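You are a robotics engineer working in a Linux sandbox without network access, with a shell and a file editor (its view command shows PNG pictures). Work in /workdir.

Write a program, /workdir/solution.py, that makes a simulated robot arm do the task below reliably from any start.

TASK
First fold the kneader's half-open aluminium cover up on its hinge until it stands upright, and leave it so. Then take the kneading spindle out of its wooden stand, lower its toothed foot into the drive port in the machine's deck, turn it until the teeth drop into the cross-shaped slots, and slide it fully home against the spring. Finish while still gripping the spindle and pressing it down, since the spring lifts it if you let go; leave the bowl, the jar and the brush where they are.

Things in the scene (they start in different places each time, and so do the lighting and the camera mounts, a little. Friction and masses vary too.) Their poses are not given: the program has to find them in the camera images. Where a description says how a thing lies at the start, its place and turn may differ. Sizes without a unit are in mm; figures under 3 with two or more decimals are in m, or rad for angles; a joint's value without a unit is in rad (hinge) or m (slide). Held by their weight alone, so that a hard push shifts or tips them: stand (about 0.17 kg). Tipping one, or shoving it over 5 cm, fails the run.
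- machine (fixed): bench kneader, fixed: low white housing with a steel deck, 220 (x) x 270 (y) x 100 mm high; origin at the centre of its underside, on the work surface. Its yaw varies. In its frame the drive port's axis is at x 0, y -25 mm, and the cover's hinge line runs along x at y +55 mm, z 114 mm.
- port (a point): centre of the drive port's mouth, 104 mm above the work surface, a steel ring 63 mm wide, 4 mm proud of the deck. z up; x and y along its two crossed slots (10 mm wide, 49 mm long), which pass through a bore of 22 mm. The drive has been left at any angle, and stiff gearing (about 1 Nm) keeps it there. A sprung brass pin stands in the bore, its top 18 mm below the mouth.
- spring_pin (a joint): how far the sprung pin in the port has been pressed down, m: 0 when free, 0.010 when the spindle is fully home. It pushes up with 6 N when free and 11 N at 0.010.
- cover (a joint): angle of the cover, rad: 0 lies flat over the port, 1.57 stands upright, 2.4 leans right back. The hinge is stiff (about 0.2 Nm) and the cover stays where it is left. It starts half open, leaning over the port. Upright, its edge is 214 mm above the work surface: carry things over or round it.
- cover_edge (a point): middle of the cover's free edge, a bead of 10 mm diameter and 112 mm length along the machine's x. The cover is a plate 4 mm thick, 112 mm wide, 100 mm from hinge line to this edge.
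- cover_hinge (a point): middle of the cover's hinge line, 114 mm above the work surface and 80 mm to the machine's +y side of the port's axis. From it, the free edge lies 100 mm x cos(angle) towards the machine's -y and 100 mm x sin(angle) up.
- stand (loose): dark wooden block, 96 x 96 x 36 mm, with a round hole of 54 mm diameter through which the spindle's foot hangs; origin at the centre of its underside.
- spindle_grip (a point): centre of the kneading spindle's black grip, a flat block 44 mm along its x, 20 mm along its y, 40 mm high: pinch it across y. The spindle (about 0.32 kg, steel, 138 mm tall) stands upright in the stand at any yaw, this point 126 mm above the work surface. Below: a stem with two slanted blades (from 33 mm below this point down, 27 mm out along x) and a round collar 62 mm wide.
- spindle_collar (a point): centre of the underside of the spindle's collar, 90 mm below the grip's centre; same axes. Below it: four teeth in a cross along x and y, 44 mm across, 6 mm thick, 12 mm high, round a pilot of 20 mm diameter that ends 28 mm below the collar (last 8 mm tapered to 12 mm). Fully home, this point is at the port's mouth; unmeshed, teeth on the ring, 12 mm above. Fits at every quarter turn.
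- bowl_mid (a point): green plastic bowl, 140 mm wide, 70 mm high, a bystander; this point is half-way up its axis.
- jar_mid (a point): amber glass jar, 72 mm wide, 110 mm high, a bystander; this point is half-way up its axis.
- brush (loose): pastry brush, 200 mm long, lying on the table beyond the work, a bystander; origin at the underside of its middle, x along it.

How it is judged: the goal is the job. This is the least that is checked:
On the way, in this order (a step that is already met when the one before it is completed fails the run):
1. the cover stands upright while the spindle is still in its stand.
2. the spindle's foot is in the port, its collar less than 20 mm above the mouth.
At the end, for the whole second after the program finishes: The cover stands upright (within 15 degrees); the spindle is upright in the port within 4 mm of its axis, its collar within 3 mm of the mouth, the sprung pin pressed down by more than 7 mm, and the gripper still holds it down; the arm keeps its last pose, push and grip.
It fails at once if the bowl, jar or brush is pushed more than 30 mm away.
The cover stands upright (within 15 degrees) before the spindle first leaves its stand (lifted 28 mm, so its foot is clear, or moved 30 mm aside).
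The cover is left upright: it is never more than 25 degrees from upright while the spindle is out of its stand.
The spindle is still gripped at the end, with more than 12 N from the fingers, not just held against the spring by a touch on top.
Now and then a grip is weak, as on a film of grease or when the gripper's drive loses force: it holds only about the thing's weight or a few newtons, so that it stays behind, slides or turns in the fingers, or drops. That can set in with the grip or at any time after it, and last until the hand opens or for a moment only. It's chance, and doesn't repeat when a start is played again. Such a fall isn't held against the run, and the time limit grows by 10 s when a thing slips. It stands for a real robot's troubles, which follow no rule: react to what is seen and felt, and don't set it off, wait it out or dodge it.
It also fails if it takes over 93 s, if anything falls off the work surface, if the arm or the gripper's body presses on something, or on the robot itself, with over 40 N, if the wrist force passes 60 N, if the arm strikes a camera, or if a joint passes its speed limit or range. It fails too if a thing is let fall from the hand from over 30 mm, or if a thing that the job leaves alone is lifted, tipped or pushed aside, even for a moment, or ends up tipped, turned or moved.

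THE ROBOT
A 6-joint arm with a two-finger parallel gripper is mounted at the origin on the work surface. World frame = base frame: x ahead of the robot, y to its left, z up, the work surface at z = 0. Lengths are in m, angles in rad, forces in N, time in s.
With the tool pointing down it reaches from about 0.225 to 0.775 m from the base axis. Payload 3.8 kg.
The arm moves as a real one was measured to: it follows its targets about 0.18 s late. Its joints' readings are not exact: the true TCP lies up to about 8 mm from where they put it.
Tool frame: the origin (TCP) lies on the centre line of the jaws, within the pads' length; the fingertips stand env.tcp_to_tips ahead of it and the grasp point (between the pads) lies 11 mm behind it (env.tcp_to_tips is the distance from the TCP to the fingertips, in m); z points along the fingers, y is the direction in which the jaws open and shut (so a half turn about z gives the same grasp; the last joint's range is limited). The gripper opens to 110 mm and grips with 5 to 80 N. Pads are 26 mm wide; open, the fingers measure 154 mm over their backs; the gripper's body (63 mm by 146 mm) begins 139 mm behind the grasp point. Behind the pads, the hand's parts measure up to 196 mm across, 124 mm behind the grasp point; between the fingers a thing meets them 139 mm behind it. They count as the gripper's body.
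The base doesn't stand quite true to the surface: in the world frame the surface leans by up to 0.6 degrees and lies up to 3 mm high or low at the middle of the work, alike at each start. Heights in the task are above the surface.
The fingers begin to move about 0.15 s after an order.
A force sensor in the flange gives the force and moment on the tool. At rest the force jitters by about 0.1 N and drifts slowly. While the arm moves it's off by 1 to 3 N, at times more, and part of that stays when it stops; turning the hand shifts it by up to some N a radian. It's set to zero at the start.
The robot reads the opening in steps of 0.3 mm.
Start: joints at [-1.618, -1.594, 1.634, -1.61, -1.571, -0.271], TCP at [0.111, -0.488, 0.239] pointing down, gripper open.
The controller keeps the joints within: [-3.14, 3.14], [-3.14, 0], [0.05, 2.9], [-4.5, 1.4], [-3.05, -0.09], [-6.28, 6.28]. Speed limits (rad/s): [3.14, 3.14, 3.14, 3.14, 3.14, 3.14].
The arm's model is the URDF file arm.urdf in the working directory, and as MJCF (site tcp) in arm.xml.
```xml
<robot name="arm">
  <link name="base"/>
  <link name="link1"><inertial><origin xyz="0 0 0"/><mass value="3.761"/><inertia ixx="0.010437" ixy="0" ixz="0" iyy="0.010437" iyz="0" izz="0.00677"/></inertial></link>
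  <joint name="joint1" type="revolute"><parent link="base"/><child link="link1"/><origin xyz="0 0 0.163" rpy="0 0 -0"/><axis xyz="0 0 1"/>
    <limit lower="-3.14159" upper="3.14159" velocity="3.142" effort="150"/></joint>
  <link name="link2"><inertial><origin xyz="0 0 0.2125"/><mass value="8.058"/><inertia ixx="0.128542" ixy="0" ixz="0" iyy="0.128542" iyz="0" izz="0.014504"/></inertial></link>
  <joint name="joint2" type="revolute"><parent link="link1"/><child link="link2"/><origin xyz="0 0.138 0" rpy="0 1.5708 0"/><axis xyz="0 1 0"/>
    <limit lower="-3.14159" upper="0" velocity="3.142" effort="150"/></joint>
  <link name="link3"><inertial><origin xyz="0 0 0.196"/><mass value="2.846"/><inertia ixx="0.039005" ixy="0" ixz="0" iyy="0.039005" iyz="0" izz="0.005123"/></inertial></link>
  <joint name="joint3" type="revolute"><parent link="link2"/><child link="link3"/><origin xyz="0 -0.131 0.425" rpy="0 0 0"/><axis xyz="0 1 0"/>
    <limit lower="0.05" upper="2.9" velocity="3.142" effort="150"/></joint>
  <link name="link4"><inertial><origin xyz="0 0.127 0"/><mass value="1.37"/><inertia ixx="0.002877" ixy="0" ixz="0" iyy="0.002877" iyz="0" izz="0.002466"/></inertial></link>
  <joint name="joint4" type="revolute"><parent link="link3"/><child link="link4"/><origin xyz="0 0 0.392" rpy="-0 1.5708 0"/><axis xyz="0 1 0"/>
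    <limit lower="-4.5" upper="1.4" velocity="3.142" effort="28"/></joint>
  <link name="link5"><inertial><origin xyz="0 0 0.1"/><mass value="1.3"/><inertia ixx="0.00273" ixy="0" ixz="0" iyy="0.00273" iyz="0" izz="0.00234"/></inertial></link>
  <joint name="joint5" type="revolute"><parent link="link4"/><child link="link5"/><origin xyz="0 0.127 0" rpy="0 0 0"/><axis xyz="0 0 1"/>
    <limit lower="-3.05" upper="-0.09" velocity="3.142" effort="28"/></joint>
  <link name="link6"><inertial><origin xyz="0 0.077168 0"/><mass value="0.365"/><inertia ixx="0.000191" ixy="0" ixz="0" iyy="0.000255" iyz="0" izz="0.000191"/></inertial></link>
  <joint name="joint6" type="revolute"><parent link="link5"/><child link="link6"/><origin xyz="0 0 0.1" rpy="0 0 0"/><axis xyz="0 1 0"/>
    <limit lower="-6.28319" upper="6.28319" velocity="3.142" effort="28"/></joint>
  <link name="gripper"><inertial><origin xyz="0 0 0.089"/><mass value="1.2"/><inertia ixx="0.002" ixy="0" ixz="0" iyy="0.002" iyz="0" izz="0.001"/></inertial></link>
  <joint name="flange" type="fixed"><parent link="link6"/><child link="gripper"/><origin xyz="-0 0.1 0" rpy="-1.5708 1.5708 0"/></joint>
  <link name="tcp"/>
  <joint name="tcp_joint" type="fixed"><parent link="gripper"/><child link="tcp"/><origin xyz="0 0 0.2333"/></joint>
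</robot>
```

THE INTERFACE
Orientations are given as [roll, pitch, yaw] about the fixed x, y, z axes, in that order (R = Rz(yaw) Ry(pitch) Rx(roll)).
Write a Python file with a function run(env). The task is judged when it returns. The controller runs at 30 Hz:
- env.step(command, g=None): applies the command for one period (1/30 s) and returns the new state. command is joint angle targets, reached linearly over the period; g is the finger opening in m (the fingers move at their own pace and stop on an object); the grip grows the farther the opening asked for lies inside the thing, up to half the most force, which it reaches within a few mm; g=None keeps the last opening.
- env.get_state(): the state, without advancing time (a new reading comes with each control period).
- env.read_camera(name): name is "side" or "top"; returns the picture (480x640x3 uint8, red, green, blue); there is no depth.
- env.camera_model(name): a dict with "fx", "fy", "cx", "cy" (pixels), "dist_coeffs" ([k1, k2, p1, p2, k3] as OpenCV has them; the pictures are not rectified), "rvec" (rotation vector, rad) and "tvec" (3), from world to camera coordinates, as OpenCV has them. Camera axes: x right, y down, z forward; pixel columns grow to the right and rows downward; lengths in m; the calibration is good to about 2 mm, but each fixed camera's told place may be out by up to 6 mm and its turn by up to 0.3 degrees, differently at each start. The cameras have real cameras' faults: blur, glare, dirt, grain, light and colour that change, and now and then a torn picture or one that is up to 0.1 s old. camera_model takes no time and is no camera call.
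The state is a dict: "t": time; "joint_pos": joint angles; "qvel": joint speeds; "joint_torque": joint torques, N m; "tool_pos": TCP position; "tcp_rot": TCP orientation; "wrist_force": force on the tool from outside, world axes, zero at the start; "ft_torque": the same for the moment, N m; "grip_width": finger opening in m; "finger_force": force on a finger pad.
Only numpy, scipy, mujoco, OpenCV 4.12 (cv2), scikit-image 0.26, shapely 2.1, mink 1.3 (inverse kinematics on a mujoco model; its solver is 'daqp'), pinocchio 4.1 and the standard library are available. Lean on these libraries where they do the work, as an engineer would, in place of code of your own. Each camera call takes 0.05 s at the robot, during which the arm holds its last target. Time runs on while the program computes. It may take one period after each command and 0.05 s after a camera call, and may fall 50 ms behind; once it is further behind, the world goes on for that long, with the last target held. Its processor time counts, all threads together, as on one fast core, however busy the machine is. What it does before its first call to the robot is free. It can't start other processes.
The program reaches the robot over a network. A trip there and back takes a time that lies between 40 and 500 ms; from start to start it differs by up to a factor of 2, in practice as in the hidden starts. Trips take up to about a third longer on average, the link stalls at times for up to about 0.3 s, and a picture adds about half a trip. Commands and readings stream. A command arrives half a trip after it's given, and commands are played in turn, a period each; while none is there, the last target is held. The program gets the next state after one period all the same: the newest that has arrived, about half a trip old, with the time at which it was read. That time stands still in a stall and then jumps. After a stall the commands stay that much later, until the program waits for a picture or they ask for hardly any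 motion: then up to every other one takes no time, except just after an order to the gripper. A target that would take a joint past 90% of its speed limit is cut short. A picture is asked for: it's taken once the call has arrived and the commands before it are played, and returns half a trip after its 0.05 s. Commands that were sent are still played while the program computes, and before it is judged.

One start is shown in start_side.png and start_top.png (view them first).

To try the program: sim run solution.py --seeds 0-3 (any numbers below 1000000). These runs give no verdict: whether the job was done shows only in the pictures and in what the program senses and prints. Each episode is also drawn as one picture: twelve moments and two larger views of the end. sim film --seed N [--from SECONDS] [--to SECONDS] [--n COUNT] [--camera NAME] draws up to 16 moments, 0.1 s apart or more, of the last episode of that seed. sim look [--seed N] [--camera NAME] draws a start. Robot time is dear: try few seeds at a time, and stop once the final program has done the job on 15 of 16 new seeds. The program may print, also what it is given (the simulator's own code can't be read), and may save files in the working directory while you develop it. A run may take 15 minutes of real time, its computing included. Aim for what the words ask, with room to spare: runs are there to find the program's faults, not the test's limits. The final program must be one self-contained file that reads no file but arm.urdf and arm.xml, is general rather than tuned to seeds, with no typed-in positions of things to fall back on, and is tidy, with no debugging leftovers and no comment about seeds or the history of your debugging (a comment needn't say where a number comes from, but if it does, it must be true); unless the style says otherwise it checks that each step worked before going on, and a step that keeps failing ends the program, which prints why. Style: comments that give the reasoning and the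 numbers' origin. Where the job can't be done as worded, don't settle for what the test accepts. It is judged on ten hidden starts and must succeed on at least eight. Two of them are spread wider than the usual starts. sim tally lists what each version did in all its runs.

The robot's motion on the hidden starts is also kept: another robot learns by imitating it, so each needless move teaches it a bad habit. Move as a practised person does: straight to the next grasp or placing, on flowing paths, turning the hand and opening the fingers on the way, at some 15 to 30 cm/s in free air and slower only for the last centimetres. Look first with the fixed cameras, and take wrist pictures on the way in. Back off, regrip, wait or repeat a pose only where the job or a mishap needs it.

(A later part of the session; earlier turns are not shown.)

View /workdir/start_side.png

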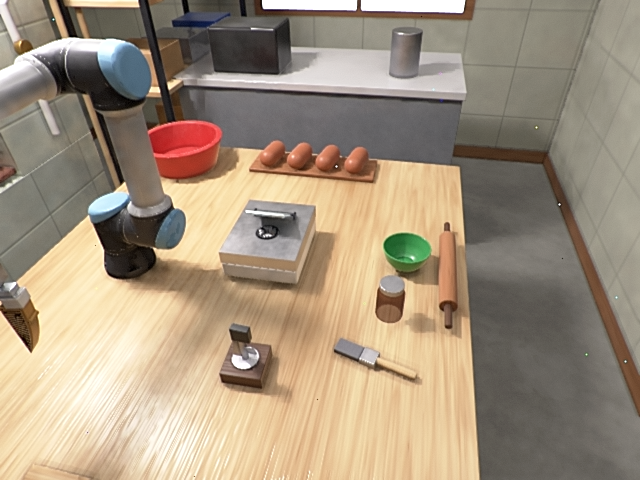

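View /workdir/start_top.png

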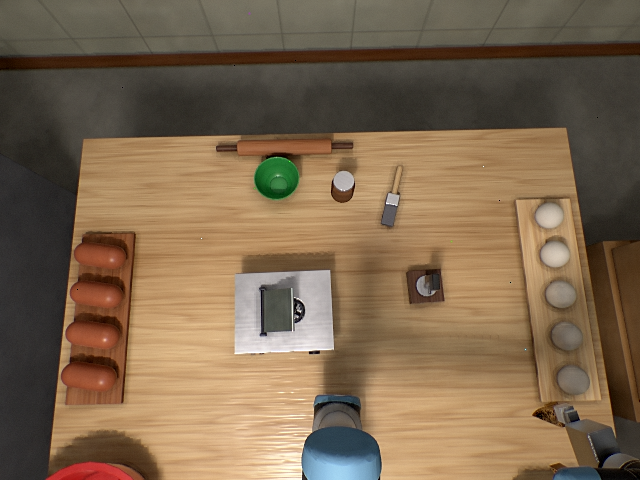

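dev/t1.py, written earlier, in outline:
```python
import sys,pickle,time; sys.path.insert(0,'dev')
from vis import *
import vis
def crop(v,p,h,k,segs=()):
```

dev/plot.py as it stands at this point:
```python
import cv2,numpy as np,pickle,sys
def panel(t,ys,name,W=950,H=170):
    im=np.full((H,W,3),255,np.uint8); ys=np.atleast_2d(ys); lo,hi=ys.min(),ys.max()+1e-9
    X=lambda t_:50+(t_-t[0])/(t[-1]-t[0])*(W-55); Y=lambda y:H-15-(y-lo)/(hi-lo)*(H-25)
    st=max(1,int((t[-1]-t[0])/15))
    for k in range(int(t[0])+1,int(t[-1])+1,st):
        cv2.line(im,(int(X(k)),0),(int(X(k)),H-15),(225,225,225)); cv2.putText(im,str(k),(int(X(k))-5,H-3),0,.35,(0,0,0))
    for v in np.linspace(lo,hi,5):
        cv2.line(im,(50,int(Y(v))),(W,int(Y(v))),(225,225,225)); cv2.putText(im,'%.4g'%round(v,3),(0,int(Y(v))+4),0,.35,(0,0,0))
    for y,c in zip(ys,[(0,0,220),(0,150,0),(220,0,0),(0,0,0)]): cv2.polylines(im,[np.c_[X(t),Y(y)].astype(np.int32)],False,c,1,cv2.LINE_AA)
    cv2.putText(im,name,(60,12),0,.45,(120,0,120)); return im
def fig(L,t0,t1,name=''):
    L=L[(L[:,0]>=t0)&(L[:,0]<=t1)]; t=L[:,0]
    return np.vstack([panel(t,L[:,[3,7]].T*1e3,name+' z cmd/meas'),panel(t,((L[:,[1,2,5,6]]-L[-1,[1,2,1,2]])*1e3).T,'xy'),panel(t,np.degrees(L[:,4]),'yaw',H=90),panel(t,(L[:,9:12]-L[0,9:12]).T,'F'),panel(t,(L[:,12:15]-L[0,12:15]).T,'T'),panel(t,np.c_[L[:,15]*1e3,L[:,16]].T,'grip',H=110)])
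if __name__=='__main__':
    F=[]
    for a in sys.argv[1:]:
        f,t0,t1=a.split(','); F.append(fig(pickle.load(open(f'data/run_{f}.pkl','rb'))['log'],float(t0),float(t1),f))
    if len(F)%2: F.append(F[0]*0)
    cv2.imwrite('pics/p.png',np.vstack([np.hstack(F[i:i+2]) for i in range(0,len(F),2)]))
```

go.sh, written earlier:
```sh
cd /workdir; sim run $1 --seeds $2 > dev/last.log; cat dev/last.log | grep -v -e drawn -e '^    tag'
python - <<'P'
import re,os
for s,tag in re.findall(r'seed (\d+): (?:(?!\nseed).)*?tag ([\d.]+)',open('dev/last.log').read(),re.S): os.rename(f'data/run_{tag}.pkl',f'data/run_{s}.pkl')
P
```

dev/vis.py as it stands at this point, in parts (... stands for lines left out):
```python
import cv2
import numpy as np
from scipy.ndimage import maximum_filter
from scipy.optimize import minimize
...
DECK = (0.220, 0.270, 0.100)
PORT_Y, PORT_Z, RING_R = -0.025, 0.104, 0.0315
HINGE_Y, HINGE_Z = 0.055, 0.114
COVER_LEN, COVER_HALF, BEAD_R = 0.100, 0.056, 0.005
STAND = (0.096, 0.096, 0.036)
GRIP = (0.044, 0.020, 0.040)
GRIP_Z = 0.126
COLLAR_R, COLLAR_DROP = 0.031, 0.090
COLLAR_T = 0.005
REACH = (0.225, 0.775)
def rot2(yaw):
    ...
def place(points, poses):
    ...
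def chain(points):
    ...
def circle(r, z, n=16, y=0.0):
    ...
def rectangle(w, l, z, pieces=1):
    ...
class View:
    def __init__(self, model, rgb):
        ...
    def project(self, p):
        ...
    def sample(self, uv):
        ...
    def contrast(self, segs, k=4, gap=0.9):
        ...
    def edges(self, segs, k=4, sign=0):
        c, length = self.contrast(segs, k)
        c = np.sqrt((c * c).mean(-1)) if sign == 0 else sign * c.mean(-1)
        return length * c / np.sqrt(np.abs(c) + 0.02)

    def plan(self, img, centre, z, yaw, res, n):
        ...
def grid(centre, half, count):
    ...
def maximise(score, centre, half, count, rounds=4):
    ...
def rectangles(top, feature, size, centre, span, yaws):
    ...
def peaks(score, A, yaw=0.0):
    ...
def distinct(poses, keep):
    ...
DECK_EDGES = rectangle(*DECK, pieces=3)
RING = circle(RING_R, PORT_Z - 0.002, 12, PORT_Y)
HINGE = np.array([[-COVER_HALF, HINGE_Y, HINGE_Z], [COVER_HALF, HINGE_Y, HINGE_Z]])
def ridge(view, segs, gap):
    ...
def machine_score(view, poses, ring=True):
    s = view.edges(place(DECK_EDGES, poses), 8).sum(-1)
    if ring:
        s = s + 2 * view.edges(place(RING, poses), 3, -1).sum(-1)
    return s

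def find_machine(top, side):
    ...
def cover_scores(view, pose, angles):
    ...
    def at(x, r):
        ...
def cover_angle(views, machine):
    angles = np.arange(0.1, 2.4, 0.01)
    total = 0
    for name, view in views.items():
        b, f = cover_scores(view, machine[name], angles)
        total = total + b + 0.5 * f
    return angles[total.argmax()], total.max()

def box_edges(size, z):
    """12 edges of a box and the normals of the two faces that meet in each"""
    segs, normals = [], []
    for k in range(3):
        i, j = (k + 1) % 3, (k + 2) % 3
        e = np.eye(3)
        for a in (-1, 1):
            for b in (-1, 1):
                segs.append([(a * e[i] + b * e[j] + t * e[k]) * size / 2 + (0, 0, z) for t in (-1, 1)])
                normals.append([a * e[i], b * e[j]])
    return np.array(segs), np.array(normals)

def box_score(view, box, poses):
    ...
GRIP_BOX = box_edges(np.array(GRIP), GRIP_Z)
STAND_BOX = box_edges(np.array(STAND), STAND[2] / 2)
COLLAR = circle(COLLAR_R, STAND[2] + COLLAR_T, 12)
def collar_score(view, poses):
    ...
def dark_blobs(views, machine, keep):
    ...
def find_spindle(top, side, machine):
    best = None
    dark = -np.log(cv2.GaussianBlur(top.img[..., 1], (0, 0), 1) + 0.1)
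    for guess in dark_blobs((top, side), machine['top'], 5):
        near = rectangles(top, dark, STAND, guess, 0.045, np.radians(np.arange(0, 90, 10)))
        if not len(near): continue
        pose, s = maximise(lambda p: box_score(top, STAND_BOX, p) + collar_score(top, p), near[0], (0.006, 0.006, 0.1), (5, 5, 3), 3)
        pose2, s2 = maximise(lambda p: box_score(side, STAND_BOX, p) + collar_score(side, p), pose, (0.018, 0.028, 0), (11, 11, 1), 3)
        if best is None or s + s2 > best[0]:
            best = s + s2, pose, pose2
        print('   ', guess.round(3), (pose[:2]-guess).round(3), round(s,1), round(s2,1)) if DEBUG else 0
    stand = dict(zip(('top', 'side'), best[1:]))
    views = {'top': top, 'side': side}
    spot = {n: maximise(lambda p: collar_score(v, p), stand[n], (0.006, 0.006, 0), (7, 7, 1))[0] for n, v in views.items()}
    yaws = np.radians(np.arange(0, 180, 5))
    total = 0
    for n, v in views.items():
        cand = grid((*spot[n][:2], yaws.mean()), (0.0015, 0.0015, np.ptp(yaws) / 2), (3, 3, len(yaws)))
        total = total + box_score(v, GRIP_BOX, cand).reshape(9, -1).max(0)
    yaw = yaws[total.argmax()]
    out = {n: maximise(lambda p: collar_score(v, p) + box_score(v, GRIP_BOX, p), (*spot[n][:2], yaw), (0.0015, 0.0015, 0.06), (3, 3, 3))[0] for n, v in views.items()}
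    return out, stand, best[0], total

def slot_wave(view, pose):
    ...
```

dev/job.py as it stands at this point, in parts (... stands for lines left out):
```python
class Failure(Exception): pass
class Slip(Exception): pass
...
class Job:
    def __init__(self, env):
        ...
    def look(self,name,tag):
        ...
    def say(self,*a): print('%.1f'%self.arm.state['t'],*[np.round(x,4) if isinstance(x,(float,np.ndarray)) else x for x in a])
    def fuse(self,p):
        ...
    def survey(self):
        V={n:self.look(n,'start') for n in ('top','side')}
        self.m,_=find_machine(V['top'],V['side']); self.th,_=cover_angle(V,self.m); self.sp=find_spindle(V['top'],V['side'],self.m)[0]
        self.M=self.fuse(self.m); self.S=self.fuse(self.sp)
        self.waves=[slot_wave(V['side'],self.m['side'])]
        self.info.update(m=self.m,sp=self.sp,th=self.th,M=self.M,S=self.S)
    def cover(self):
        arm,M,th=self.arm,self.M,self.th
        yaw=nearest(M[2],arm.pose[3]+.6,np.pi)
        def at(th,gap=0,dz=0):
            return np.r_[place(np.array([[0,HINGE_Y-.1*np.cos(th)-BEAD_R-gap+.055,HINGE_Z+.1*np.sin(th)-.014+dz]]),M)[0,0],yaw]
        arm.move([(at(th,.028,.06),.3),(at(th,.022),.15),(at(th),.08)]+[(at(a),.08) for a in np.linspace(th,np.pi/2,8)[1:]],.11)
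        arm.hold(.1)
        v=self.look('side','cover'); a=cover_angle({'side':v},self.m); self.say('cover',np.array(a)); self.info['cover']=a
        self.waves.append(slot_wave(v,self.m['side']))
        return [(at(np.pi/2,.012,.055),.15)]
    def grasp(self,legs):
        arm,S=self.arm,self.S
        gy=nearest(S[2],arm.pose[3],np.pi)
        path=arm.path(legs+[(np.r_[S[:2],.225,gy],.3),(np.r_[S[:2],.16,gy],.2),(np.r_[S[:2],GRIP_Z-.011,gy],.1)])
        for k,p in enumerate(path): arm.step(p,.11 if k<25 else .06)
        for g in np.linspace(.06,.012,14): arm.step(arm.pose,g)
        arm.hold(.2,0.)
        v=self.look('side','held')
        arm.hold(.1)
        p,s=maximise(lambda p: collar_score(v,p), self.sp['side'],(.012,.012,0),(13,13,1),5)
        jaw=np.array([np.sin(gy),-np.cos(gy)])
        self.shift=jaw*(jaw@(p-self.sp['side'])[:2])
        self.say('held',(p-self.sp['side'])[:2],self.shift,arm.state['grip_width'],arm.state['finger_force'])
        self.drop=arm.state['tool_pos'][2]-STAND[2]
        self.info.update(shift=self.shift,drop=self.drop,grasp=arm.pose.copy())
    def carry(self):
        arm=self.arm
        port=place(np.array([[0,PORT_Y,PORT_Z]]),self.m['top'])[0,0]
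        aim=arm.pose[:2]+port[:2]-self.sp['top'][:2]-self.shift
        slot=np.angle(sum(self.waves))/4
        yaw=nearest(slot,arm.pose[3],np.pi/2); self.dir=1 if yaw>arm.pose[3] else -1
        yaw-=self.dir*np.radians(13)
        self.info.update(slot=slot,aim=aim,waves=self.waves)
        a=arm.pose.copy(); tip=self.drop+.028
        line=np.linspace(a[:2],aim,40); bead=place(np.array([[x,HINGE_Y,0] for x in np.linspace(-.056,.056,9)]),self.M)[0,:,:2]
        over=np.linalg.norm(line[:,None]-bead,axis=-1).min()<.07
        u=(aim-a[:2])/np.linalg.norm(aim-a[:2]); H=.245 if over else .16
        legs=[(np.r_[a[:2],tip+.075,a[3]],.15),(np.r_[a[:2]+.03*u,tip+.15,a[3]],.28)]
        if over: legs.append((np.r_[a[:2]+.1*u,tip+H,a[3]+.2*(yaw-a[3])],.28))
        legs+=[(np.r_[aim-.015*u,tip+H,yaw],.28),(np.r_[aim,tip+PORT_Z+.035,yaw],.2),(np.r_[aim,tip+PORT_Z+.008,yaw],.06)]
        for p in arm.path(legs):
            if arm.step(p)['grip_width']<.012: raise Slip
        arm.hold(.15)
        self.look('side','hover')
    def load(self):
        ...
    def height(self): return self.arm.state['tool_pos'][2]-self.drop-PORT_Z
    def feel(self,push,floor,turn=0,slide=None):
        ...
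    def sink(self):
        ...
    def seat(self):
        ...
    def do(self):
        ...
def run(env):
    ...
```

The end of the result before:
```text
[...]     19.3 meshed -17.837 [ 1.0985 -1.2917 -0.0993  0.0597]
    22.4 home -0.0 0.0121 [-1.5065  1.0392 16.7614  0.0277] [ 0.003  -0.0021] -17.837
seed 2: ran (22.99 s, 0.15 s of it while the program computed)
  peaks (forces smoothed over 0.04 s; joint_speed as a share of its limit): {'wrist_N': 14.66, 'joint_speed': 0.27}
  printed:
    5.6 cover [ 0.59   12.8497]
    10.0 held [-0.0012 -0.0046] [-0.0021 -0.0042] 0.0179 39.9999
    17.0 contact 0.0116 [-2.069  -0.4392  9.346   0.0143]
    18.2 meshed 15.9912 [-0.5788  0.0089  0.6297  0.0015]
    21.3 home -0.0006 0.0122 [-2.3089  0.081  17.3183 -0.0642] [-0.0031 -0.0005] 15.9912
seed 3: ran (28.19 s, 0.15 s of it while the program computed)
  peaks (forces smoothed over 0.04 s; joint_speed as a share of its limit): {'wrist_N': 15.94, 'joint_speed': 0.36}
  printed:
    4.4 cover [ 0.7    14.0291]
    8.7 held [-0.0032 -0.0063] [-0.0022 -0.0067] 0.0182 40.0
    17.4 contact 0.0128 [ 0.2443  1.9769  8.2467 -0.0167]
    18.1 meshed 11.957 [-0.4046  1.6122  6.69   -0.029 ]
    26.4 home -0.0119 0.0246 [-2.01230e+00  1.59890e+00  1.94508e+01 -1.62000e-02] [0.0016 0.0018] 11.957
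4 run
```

```bash
cd /workdir; cat > dev/t3.py <<'E'
import sys,pickle; sys.path.insert(0,'dev')
from t1 import *
rows=[]
for s in sys.argv[1:]:
    r=pickle.load(open(f'data/run_{s}.pkl','rb')); m=r['info']['m']['side']; P=place(np.array([[0,PORT_Y,PORT_Z]]),m)[0,0]
    S={t:View(r['cams'][n],im) for t,n,im,_,_ in r['shots'] if n=='side'}
    rows.append(np.hstack([crop(S['cover'],P+[0,.03,.06],48,5),crop(S['held'],[*r['info']['sp']['side'][:2],.1],48,5),crop(S['hover'],P+[0,0,.08],48,5),crop(S.get('home',S['hover']),P+[0,0,.05],48,5)]))
cv2.imwrite('pics/a.png',np.vstack(rows))
E
python dev/t3.py 0 1 2 3; python dev/plot.py 0,15,30 1,14,30 2,13,30 3,13,30
```

View /workdir/pics/a.png

View /workdir/pics/p.png

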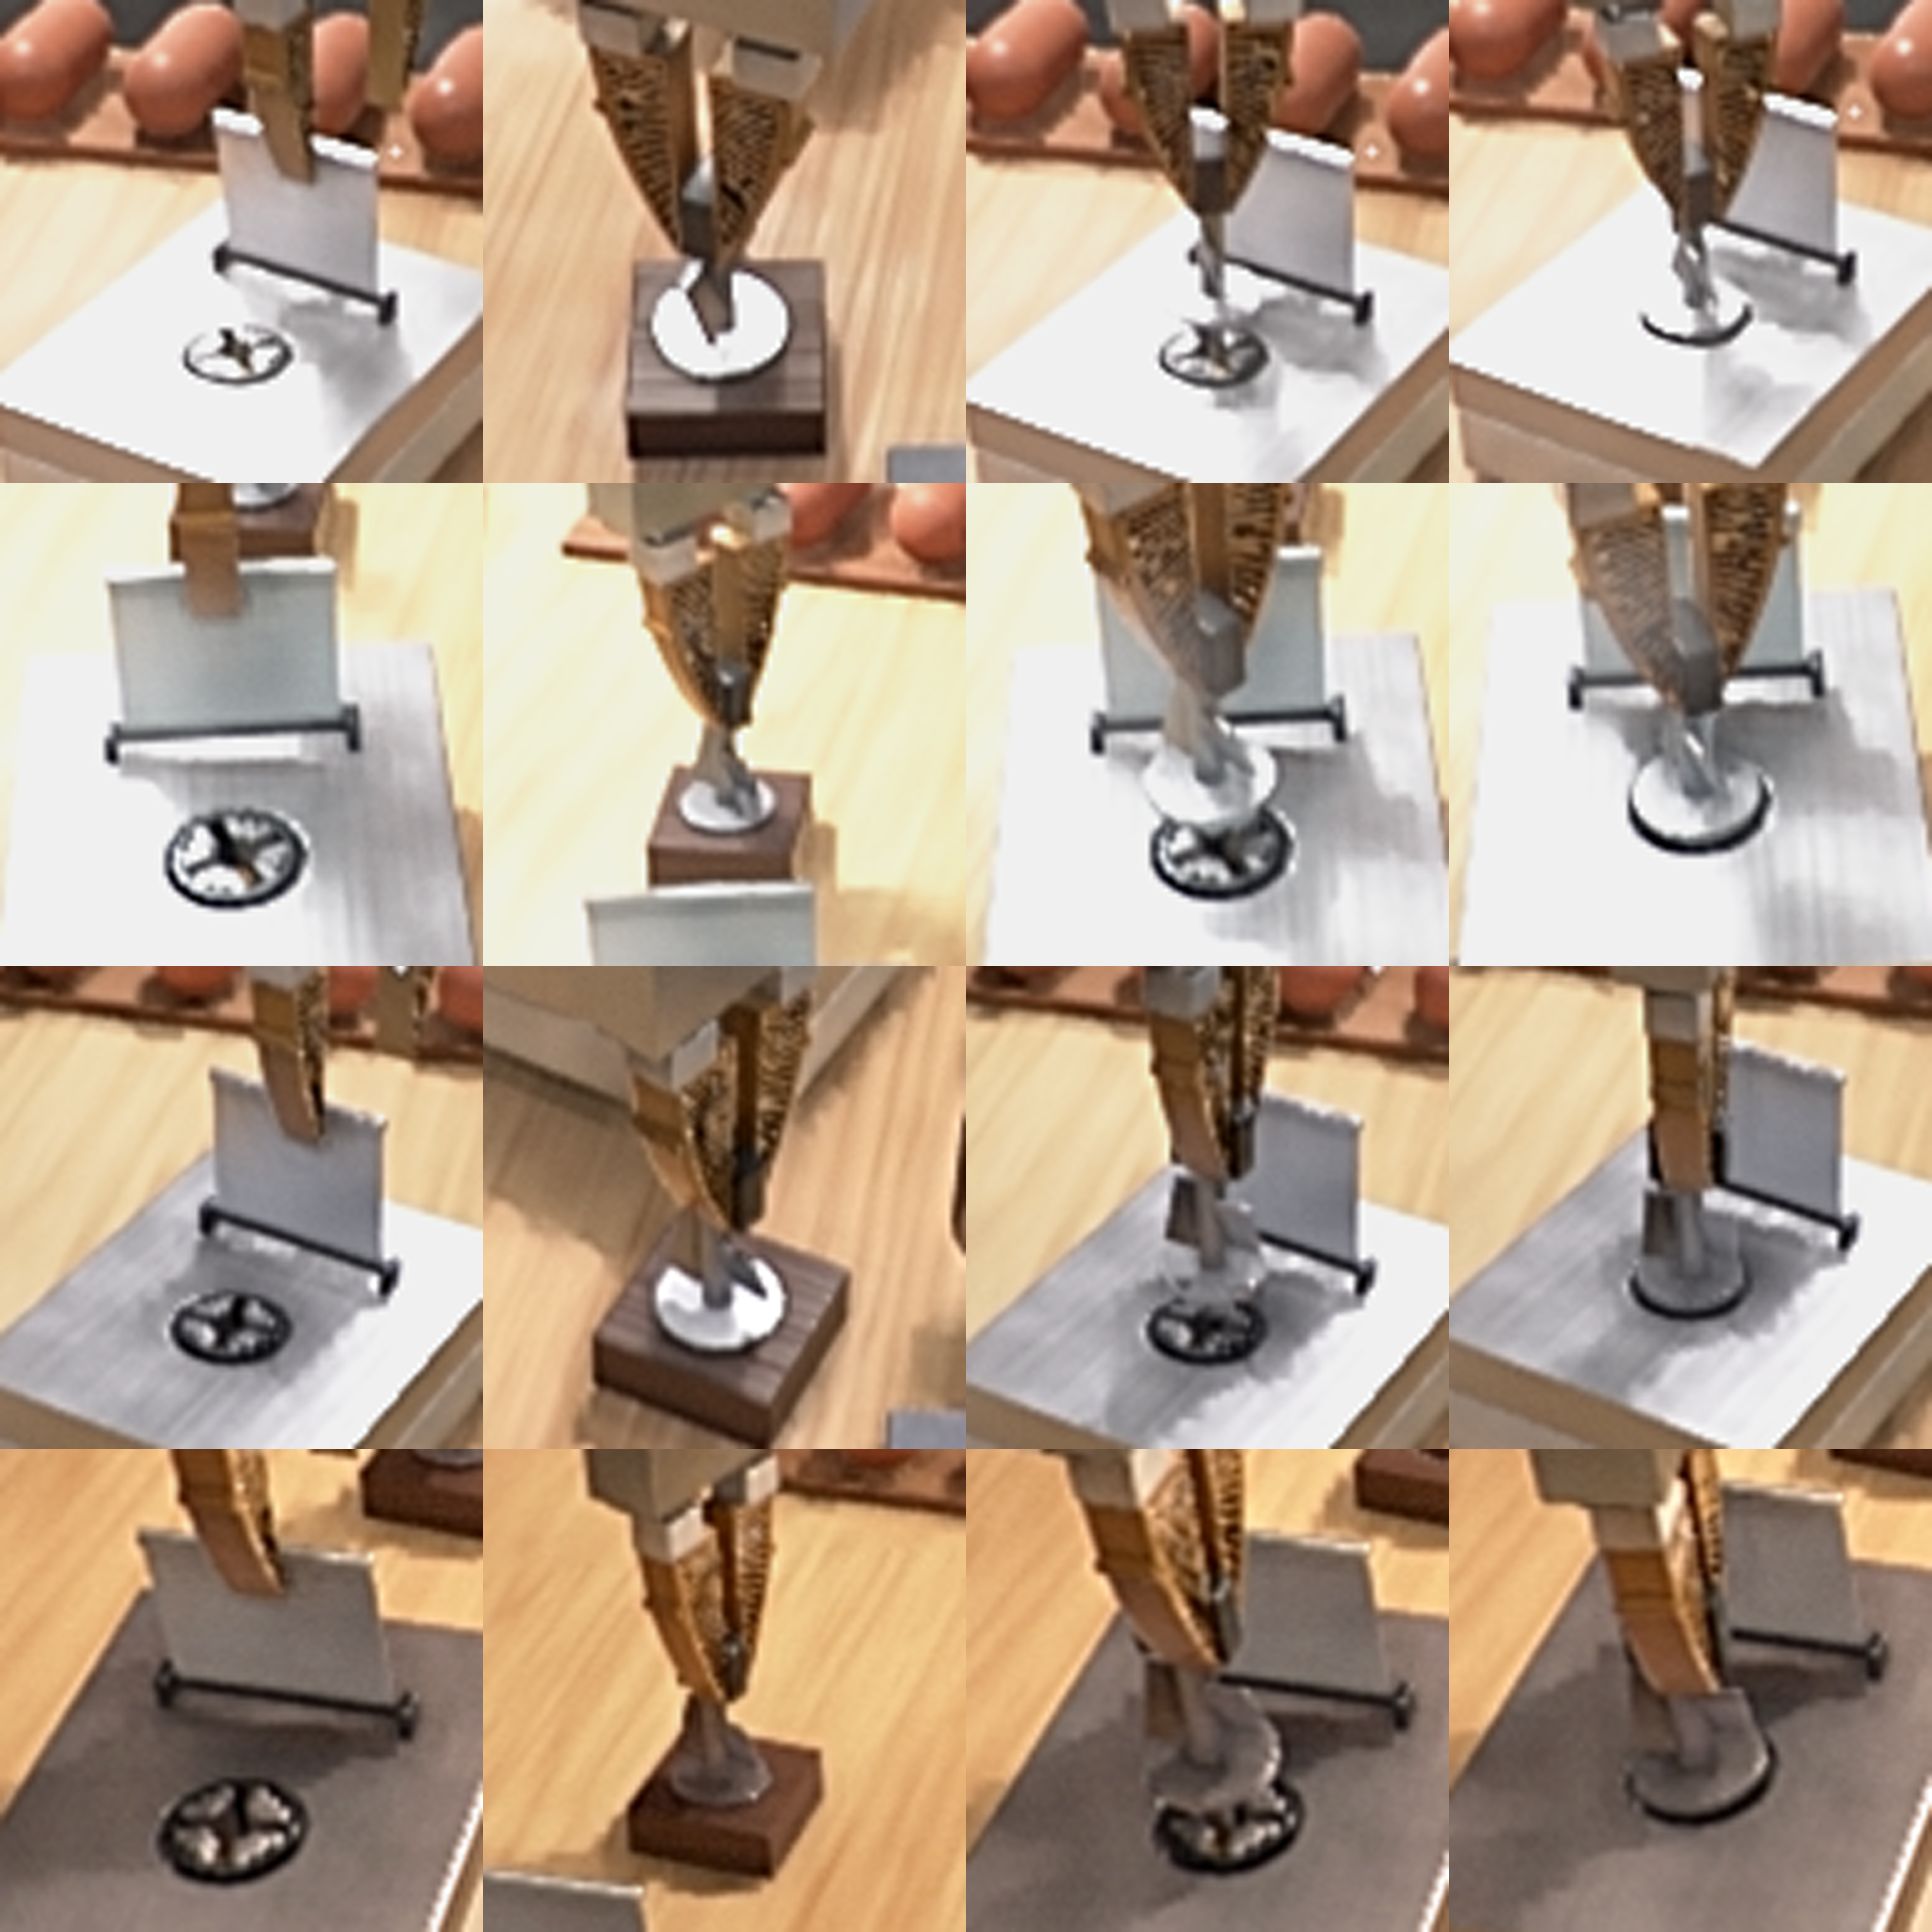

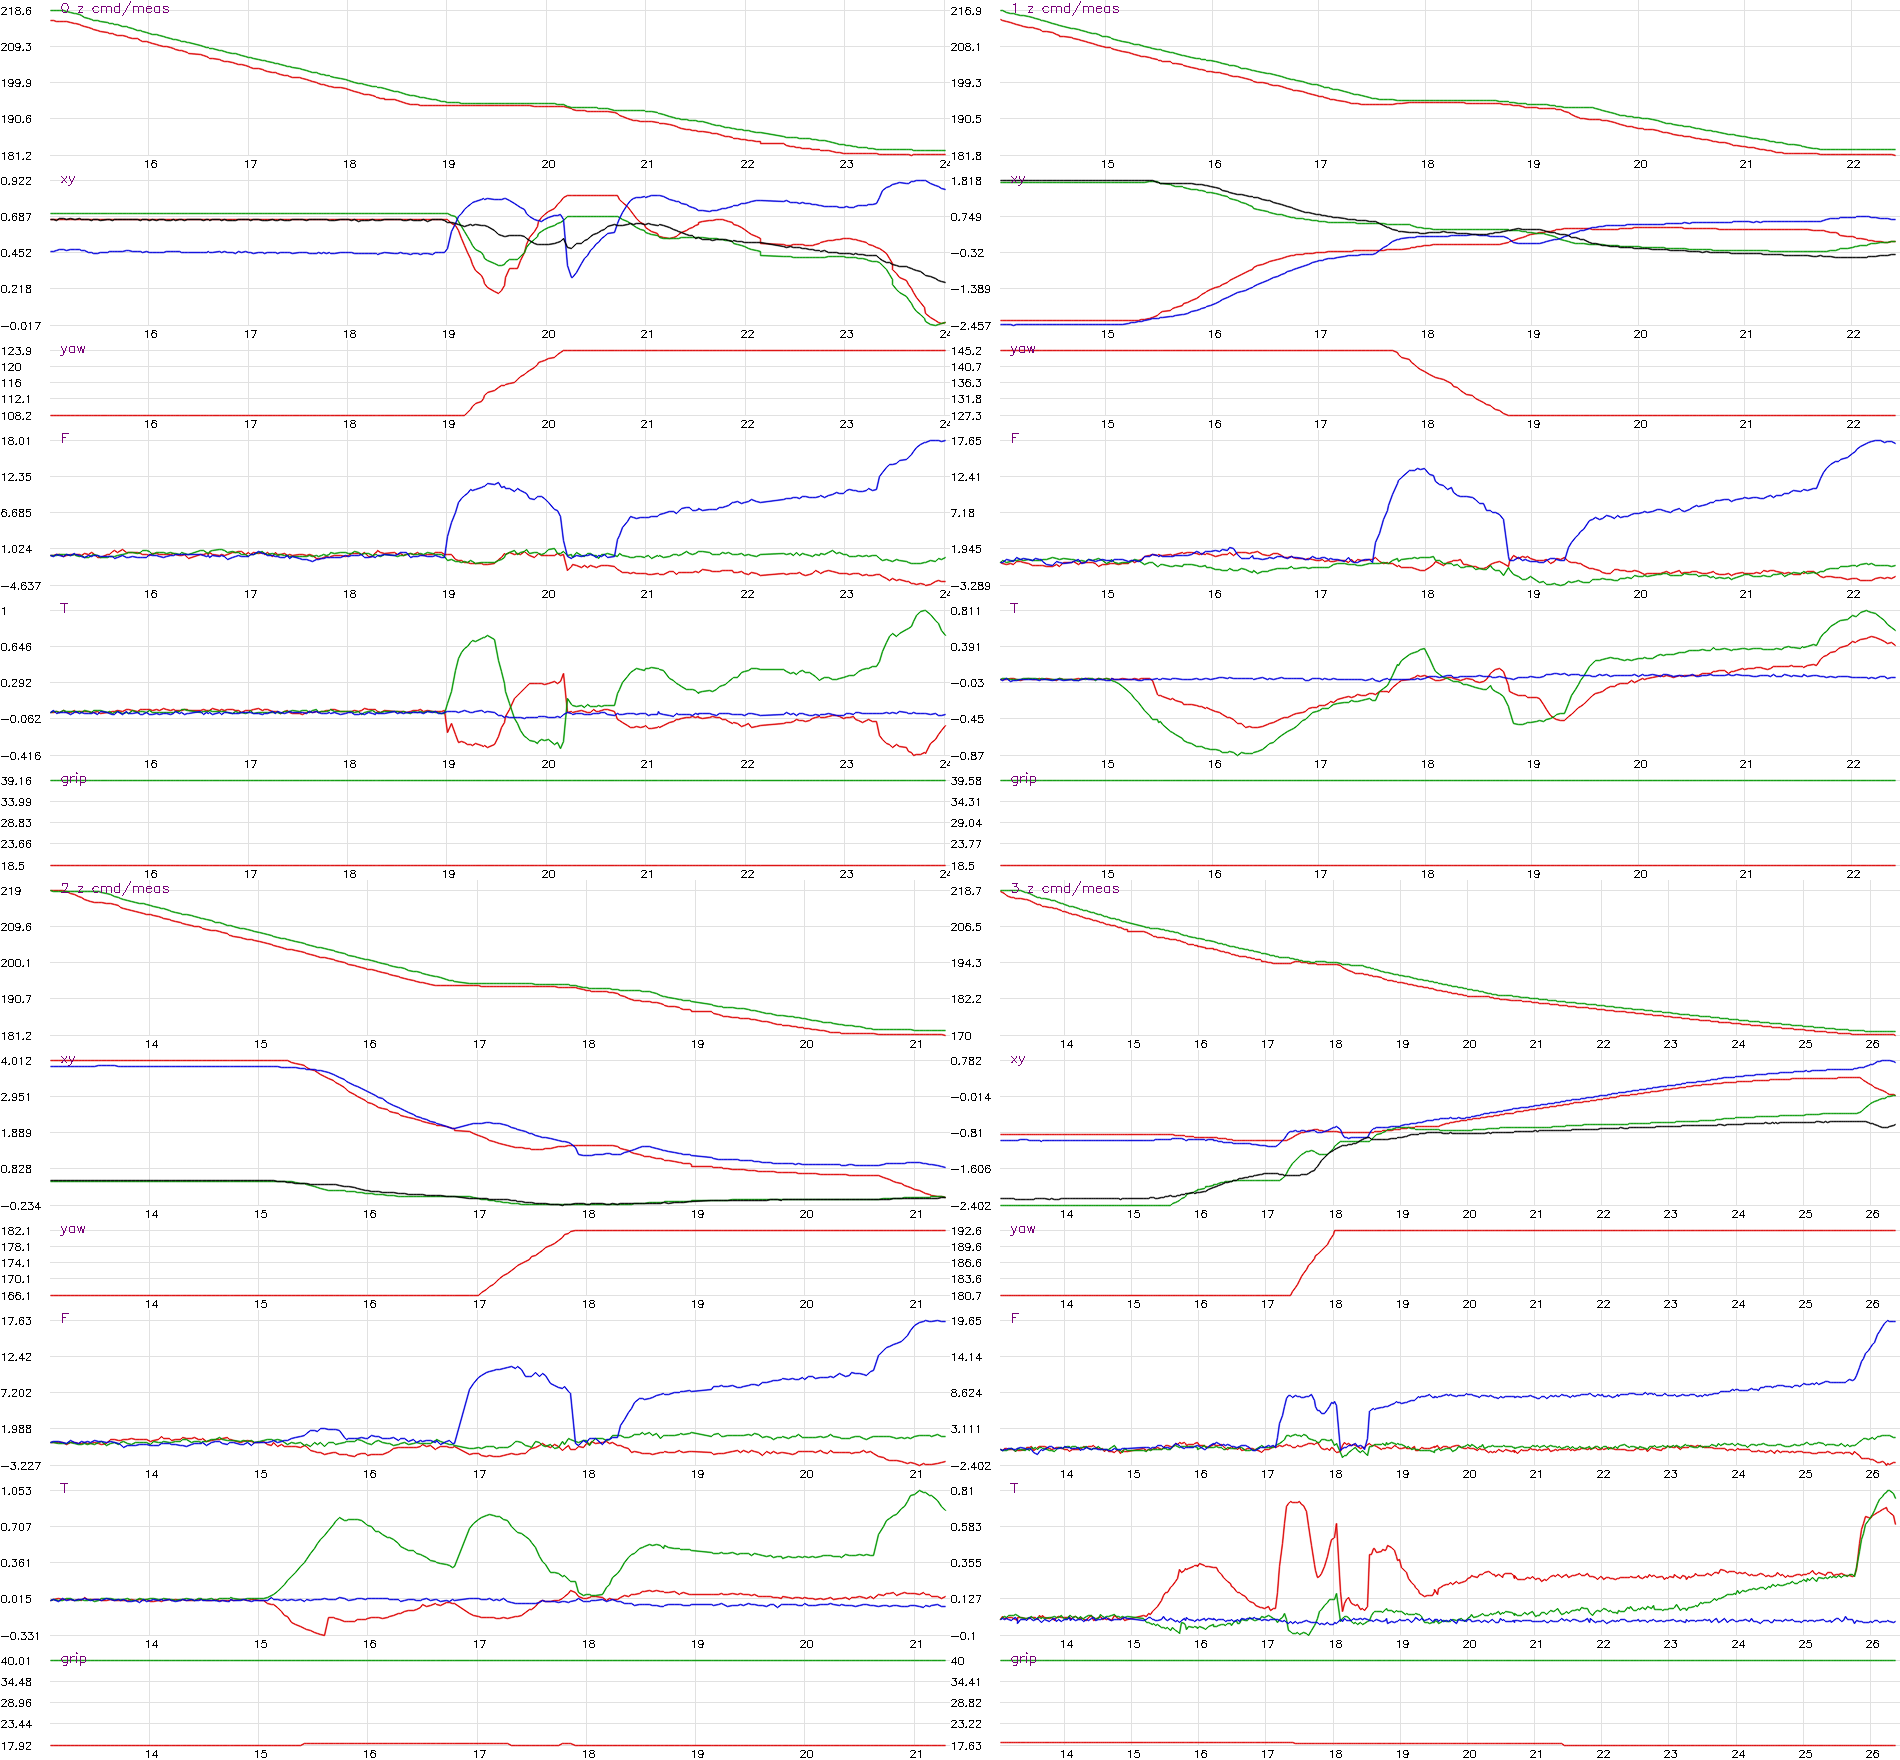

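```bash
cd /workdir; cat > dev/t4.py <<'E'
import sys,pickle; sys.path.insert(0,'dev')
from t1 import *
vis.DEBUG=True
R=[]
for s in (13,14,22):
    d=pickle.load(open(f'data/s{s}.pkl','rb'))
    V={n:View(d['cams'][n],d['im'][n][0]) for n in ('top','side')}
    m,ms=find_machine(V['top'],V['side']);print(s,end=' ');sp,st,_,_=find_spindle(V['top'],V['side'],m)
    g=dark_blobs(V.values(),m['top'],3)
    dark = -np.log(cv2.GaussianBlur(V['top'].img[..., 1], (0, 0), 1) + 0.1)
    for x in g: print(x,rectangles(V['top'], dark, STAND, x, 0.045, np.radians(np.arange(0, 90, 10)))[:3].round(3).tolist())
    R.append(np.hstack([crop(V[n],[*sp[n][:2],.05],40,5,[place(STAND_BOX[0],st[n])]) for n in V]))
cv2.imwrite('pics/a.png',np.vstack(R))
E
python dev/t4.py
```

View /workdir/pics/a.png

```text
13 [0.97 0.75 0.61 0.55]
    [0.551 0.207] [-0.001  0.035] 34.0 70.4
    [0.761 0.159] [ 0.028 -0.028] 30.0 25.6
    [ 0.749 -0.057] [-0.015  0.05 ] 23.6 34.2
    [0.623 0.267] [-0.018 -0.018] 25.6 18.6
    [ 0.431 -0.465] [-0.021 -0.016] 13.9 26.7
[0.97 0.75 0.61 0.55]
[0.551 0.207] [[0.55, 0.239, 1.222], [0.556, 0.252, 1.047], [0.526, 0.2, 1.047]]
[0.761 0.159] [[0.792, 0.126, 0.349], [0.797, 0.123, 0.0], [0.791, 0.128, 0.175]]
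[ 0.749 -0.057] [[0.731, -0.005, 1.047], [0.73, -0.005, 1.222], [0.736, -0.007, 0.873]]
14 [0.77 0.71 0.67 0.66]
    [ 0.467 -0.393] [0.003 0.039] 18.8 17.0
    [0.641 0.207] [-0.018  0.01 ] 35.2 58.5
    [ 0.743 -0.051] [-0.038  0.023] 18.5 27.2
    [0.605 0.207] [0.018 0.01 ] 35.1 58.9
    [ 0.755 -0.279] [-0.019  0.06 ] 21.2 16.4
[0.77 0.71 0.67 0.66]
[ 0.467 -0.393] [[0.464, -0.347, 1.222], [0.471, -0.374, 1.047], [0.469, -0.371, 0.873]]
[0.641 0.207] [[0.622, 0.217, 0.524], [0.62, 0.212, 0.349], [0.629, 0.221, 0.698]]
[ 0.743 -0.051] [[0.701, -0.027, 0.0], [0.705, -0.026, 1.396], [0.719, -0.009, 1.047]]
22 [0.97 0.92 0.69 0.64]
    [0.479 0.021] [0.002 0.024] 39.9 69.9
    [ 0.779 -0.063] [-0.037 -0.016] 21.4 20.6
    [0.725 0.063] [0.01  0.012] 21.6 24.7
    [ 0.695 -0.225] [-0.002 -0.004] 18.3 22.5
    [ 0.713 -0.189] [-0.043  0.012] 18.3 27.9
[0.97 0.92 0.69 0.64]
[0.479 0.021] [[0.482, 0.04, 0.175], [0.478, 0.04, 0.349], [0.489, 0.04, 0.524]]
[ 0.779 -0.063] [[0.739, -0.076, 0.175], [0.75, -0.106, 0.349], [0.755, -0.105, 0.524]]
[0.725 0.063] [[0.735, 0.072, 1.222], [0.731, 0.073, 1.047], [0.707, 0.056, 0.698]]
```

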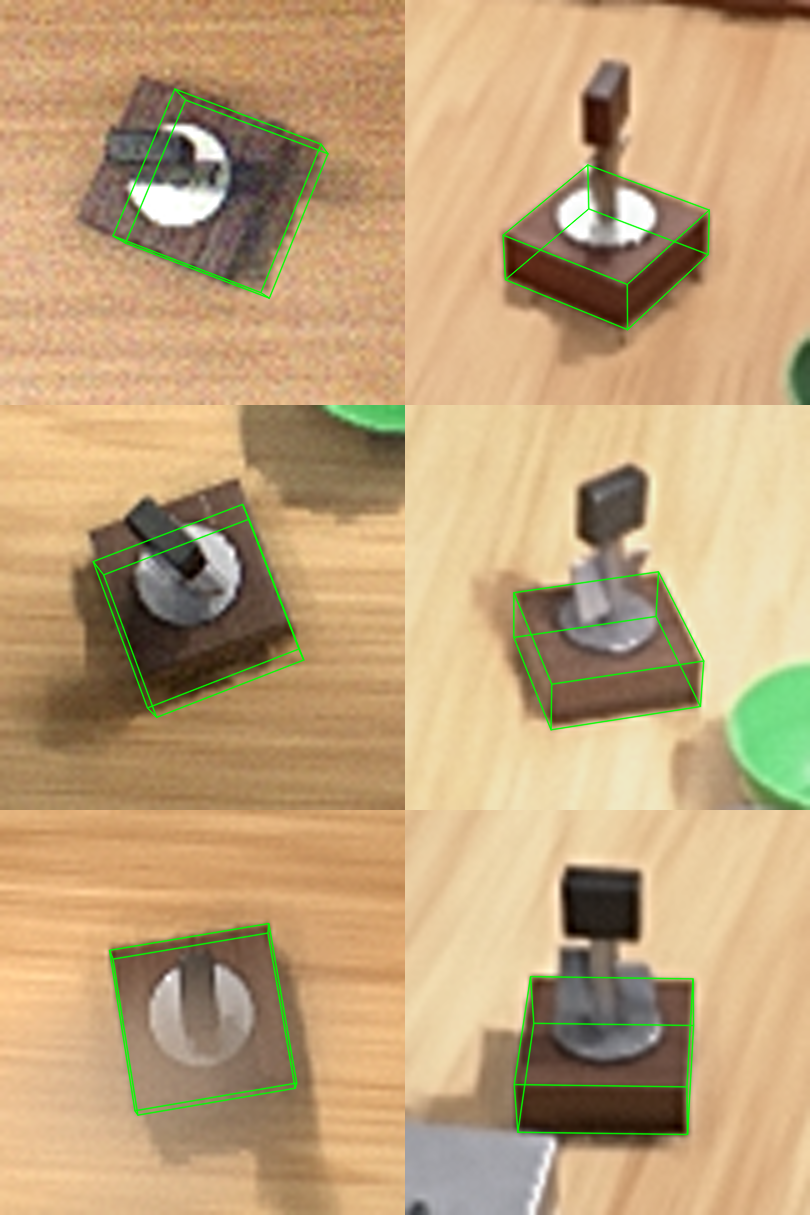

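```bash
cd /workdir; python - <<'E'
s=open('dev/vis.py').read()
a=s.index("    dark = -np.log(cv2"); b=s.index("        pose2, s2 = maximise(lambda p: box_score(side")
s=s[:a]+'''    for guess in dark_blobs((top, side), machine['top'], 5):
        pose, _ = maximise(lambda p: collar_score(top, p), (*guess, 0), (0.063, 0.063, 0), (37, 37, 1), 2)
        pose, s = maximise(lambda p: box_score(top, STAND_BOX, p) + collar_score(top, p), pose, (0.002, 0.002, 0.75), (3, 3, 13), 3)
'''+s[b:]
s=s.replace("c = np.sqrt((c * c).mean(-1)) if sign == 0 else sign * c.mean(-1)","c = np.sqrt((c * c).mean(-1)) if sign is None else c @ sign").replace("sign=0","sign=None")
s=s.replace("3, -1).sum","3, np.full(3, -1 / 3)).sum").replace("3, 1).sum","3, np.array([-0.1, 0.3, 0.8])).sum")
s=s.replace("def box_edges(",'''def cover_moved(now, before, pose):
    angles = np.arange(0.1, 2.4, 0.01)
    n = len(angles)
    def at(x, r):
        return np.c_[np.full(n, x), HINGE_Y - r * np.cos(angles), HINGE_Z + r * np.sin(angles)]
    h, tip = COVER_HALF, COVER_LEN
    flanks = [(at(x, r), at(x, r + 0.045)) for x in (-h, h) for r in (0.01, 0.055)]
    up = np.array([0, 0.55, 0.83]) * BEAD_R
    rim = [(at(x, tip) + up, at(x + h / 2, tip) + up) for x in np.arange(-2, 2) * h / 2]
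    segs = place(np.array(flanks + rim).transpose(2, 0, 1, 3), pose)[0]
    c, length = now.contrast(segs, 6)
    c0, _ = before.contrast(segs, 6)
    fresh = np.minimum(np.sqrt((c * c).mean(-1)), np.sqrt(((c - c0) ** 2).mean(-1)))
    s = (length * fresh / np.sqrt(fresh + 0.02)).sum(-1) / length.sum(-1)
    return angles[s.argmax()], s.max(), s[np.abs(angles - angles[s.argmax()]) > 0.25].max()

def box_edges(''')
open('dev/vis.py','w').write(s)
s=open('dev/job.py').read()
s=s.replace("a=cover_angle({'side':v},self.m)","a=cover_moved(v,self.V['side'],self.m['side'])").replace("        self.M=self.fuse","        self.V=V; self.M=self.fuse")
s=s.replace("        v=self.look('side','held')\n","        v=self.look('side','held'); self.look('top','held')\n").replace("self.look('side','hover')","self.look('side','hover'); self.look('top','hover')")
open('dev/job.py','w').write(s)
E
python dev/t1.py | cut -d'|' -f2,4; cat dev/vis.py dev/mot.py dev/job.py > dev/ex.py; bash dev/go.sh dev/ex.py 4-11
```

```text
 sp [ 0.59  -0.182  1.359] [-1.2 -2.5 47. ] 159 [ 0.8 -0.4] 
 sp [0.42  0.25  2.652] [   5.6  -12.3 -242.3] 124 [-0.9 -0.7] 
 sp [ 0.616 -0.159  2.662] [ 4.8  4.1 51.1] 172 [-0.5  0.6] 
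 sp [0.387 0.178 2.898] [   8.7   -1.  -139.3] 146 [-0.2 -0.7] 
 sp [ 0.552 -0.122  2.798] [   3.3   -7.4 -214.1] 130 [-0.9 -0.6] 
 sp [0.418 0.203 2.477] [  -3.5   -4.2 -181.1] 151 [1.5 3. ] 
 sp [ 0.506 -0.229  1.537] [  1.4   5.5 103. ] 180 [-1.3  0.7] 
 sp [0.462 0.091 2.417] [  -1.3    0.8 -139.3] 179 [0.8 0.6] 
 sp [ 0.453 -0.274  1.876] [ 0.1 -2.1 -1.1] 186 [ 1.5 -0.4] 
 sp [0.512 0.176 2.216] [  -7.5   -1.5 -163. ] 141 [-2.2 -1.9] 
 sp [ 0.452 -0.157  0.809] [   2.3    5.3 -214.1] 139 [-0.8  0. ] 
 sp [ 0.431 -0.284  0.018] [  7.   -1.4 -73.3] 131 [-1.   1.1] 
 sp [0.535 0.286 1.557] [ -2.6  -7.  111.2] 125 [-1.9  1. ] 
 sp [0.557 0.264 1.381] [ -7.2  -4.6 204.2] 128 [-1.3 -0.4] 
 sp [0.64  0.223 0.84 ] [ -0.8 -16.5 154.1] 122 [0.7 0.5] 
 sp [ 0.563 -0.349  3.001] [  -0.3   -2.  -242.3] 190 [ 1.5 -0.2] 
 sp [0.413 0.215 2.565] [  7.5  -6.6 -96.3] 133 [0.1 1.5] 
 sp [ 0.605 -0.209  2.118] [   6.5   -6.2 -136. ] 126 [ 0.9 -0.2] 
 sp [ 0.403 -0.19   0.55 ] [-1.5  4.1  1.1] 151 [-0.3 -1. ] 
 sp [0.42  0.138 3.037] [  -1.6   -8.2 -104.1] 138 [ 1.  -0.6] 
 sp [0.471 0.105 2.951] [ 3.4 -6.9 24.8] 137 [ 0.2 -0.1] 
 sp [ 0.456 -0.122  1.351] [ -8.   -9.5 -23. ] 176 [0.9 0. ] 
 sp [0.481 0.045 0.138] [ 0.4  5.5 70. ] 113 [-0.2  0.4] 
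 sp [ 0.631 -0.163  1.703] [ -3.4  -0.8 101.8] 182 [-0.5 -1. ] 
seed 4: ran (26.47 s, 0.26 s of it while the program computed)
  peaks (forces smoothed over 0.04 s; joint_speed as a share of its limit): {'wrist_N': 14.35, 'joint_speed': 0.32}
  printed:
    6.0 cover [1.5    0.3387 0.1296]
    11.6 held [-0.0038 -0.0047] [-0.0026 -0.0053] 0.0185 39.1545
    20.3 contact 0.0117 [-2.66730e+00 -7.73900e-01  1.05745e+01  9.70000e-03]
    21.6 meshed 12.8122 [0.0453 0.0949 0.1656 0.0029]
    24.6 home -0.0003 0.0121 [-2.6937e+00 -7.6790e-01  1.8011e+01 -2.4000e-03] [-0.003   0.0001] 12.8122
seed 5: ran (23.33 s, 0.26 s of it while the program computed)
  peaks (forces smoothed over 0.04 s; joint_speed as a share of its limit): {'wrist_N': 18.29, 'joint_speed': 0.38}
  printed:
    4.5 cover [0.9    0.2441 0.2351]
    9.2 held [-0.0028 -0.0003] [-0.0015 -0.0016] 0.0188 38.0485
    15.7 contact 0.028 [-0.7585  0.8558 10.473  -0.0112]
    16.1 spiral 0.0
    16.2 contact 0.027 [-9.14300e-01  1.40860e+00  2.14173e+01 -1.62000e-02]
    18.8 meshed -29.2063 [ 1.6031 -0.8528  1.6749  0.0485]
    21.6 home 0.0125 0.0144 [-1.7624  2.6456 20.0348  0.0571] [ 0.0039 -0.0036] -29.2063
seed 6: ran (25.22 s, 0.15 s of it while the program computed)
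  peaks (forces smoothed over 0.04 s; joint_speed as a share of its limit): {'wrist_N': 14.8, 'joint_speed': 0.29}
  printed:
    5.5 cover [1.43   0.2058 0.2025]
    10.8 held [-0.0037  0.    ] [-0.0036 -0.0002] 0.0182 39.8429
    19.0 contact 0.0114 [-1.2445e+00 -9.2000e-02  8.1028e+00 -4.4000e-03]
    20.6 meshed 18.2282 [ 2.201   1.8321  1.1264 -0.051 ]
    23.5 home -0.0008 0.0123 [-2.0574  0.13   18.1359  0.0229] [0.0011 0.0013] 18.2282
seed 7: ran (26.52 s, 0.11 s of it while the program computed)
  peaks (forces smoothed over 0.04 s; joint_speed as a share of its limit): {'wrist_N': 13.16, 'joint_speed': 0.35}
  printed:
    4.9 cover [0.84   0.2759 0.1897]
    9.8 held [-0.0052 -0.0028] [-0.0039 -0.0041] 0.0182 39.9998
    19.3 contact 0.0125 [-0.0472  1.4397 10.5623 -0.0132]
    20.9 meshed 15.0731 [ 0.5311  0.2576  0.6078 -0.0095]
    24.5 home 0.0004 0.0121 [-1.6121  1.1899 16.0809 -0.0438] [0.0013 0.0013] 15.0731
seed 8: ran (29.51 s, 0.19 s of it while the program computed)
  peaks (forces smoothed over 0.04 s; joint_speed as a share of its limit): {'wrist_N': 14.9, 'joint_speed': 0.31}
  printed:
    5.9 cover [1.45   0.2767 0.1951]
    12.0 held [-0.0069 -0.0018] [-0.0068 -0.0021] 0.0182 39.9495
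    22.2 contact 0.0111 [-2.4635 -0.218   8.7892 -0.0153]
    23.9 meshed -17.5398 [-2.1131  0.5585  0.7865  0.0047]
    27.5 home -0.0011 0.0122 [-2.9606 -0.9662 17.9382  0.0256] [-0.0053  0.0015] -17.5398
seed 9: stopped at 93.01 s: out of time (93.01 s, 0.14 s of it while the program computed)
  peaks (forces smoothed over 0.04 s; joint_speed as a share of its limit): {'wrist_N': 12.7, 'joint_speed': 0.52}
  printed:
    4.9 cover [1.47   0.3229 0.2818]
    10.1 held [-0.0014 -0.0004] [-0.0013 -0.0006] 0.0185 39.5788
    20.1 contact 0.0125 [-0.8841  1.0019 10.0507 -0.0108]
    21.7 meshed 13.4846 [ 1.1535 -0.2547 -0.0832 -0.0117]
seed 10: ran (25.89 s, 0.16 s of it while the program computed)
  peaks (forces smoothed over 0.04 s; joint_speed as a share of its limit): {'wrist_N': 15.85, 'joint_speed': 0.45}
  printed:
    5.5 cover [1.57   0.1993 0.1087]
    10.8 held [-0.0031  0.0022] [-0.0024  0.0028] 0.0179 39.9988
    19.3 contact 0.0115 [-1.9727  1.151   9.0849  0.0095]
    20.8 meshed -14.4032 [-0.066   0.4682 -0.6189  0.0272]
    23.9 home -0.0005 0.012 [-3.5237  0.2689 18.2053  0.0292] [-0.0012  0.0025] -14.4032
seed 11: ran (26.58 s, 0.19 s of it while the program computed)
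  peaks (forces smoothed over 0.04 s; joint_speed as a share of its limit): {'wrist_N': 21.43, 'joint_speed': 0.32}
  printed:
    5.6 cover [1.49   0.1939 0.1719]
    11.0 held [-0.0009 -0.0015] [ 0.     -0.0015] 0.0182 39.9952
    20.0 contact 0.0112 [-1.4453e+00  1.1668e+00  7.3943e+00 -3.0000e-03]
    21.7 meshed -17.0335 [ 0.9354  1.4945 -0.4827  0.0367]
    24.7 home -0.0011 0.0123 [-3.4842  0.834  19.2105 -0.0202] [0.0001 0.007 ] -17.0335
8 run
```

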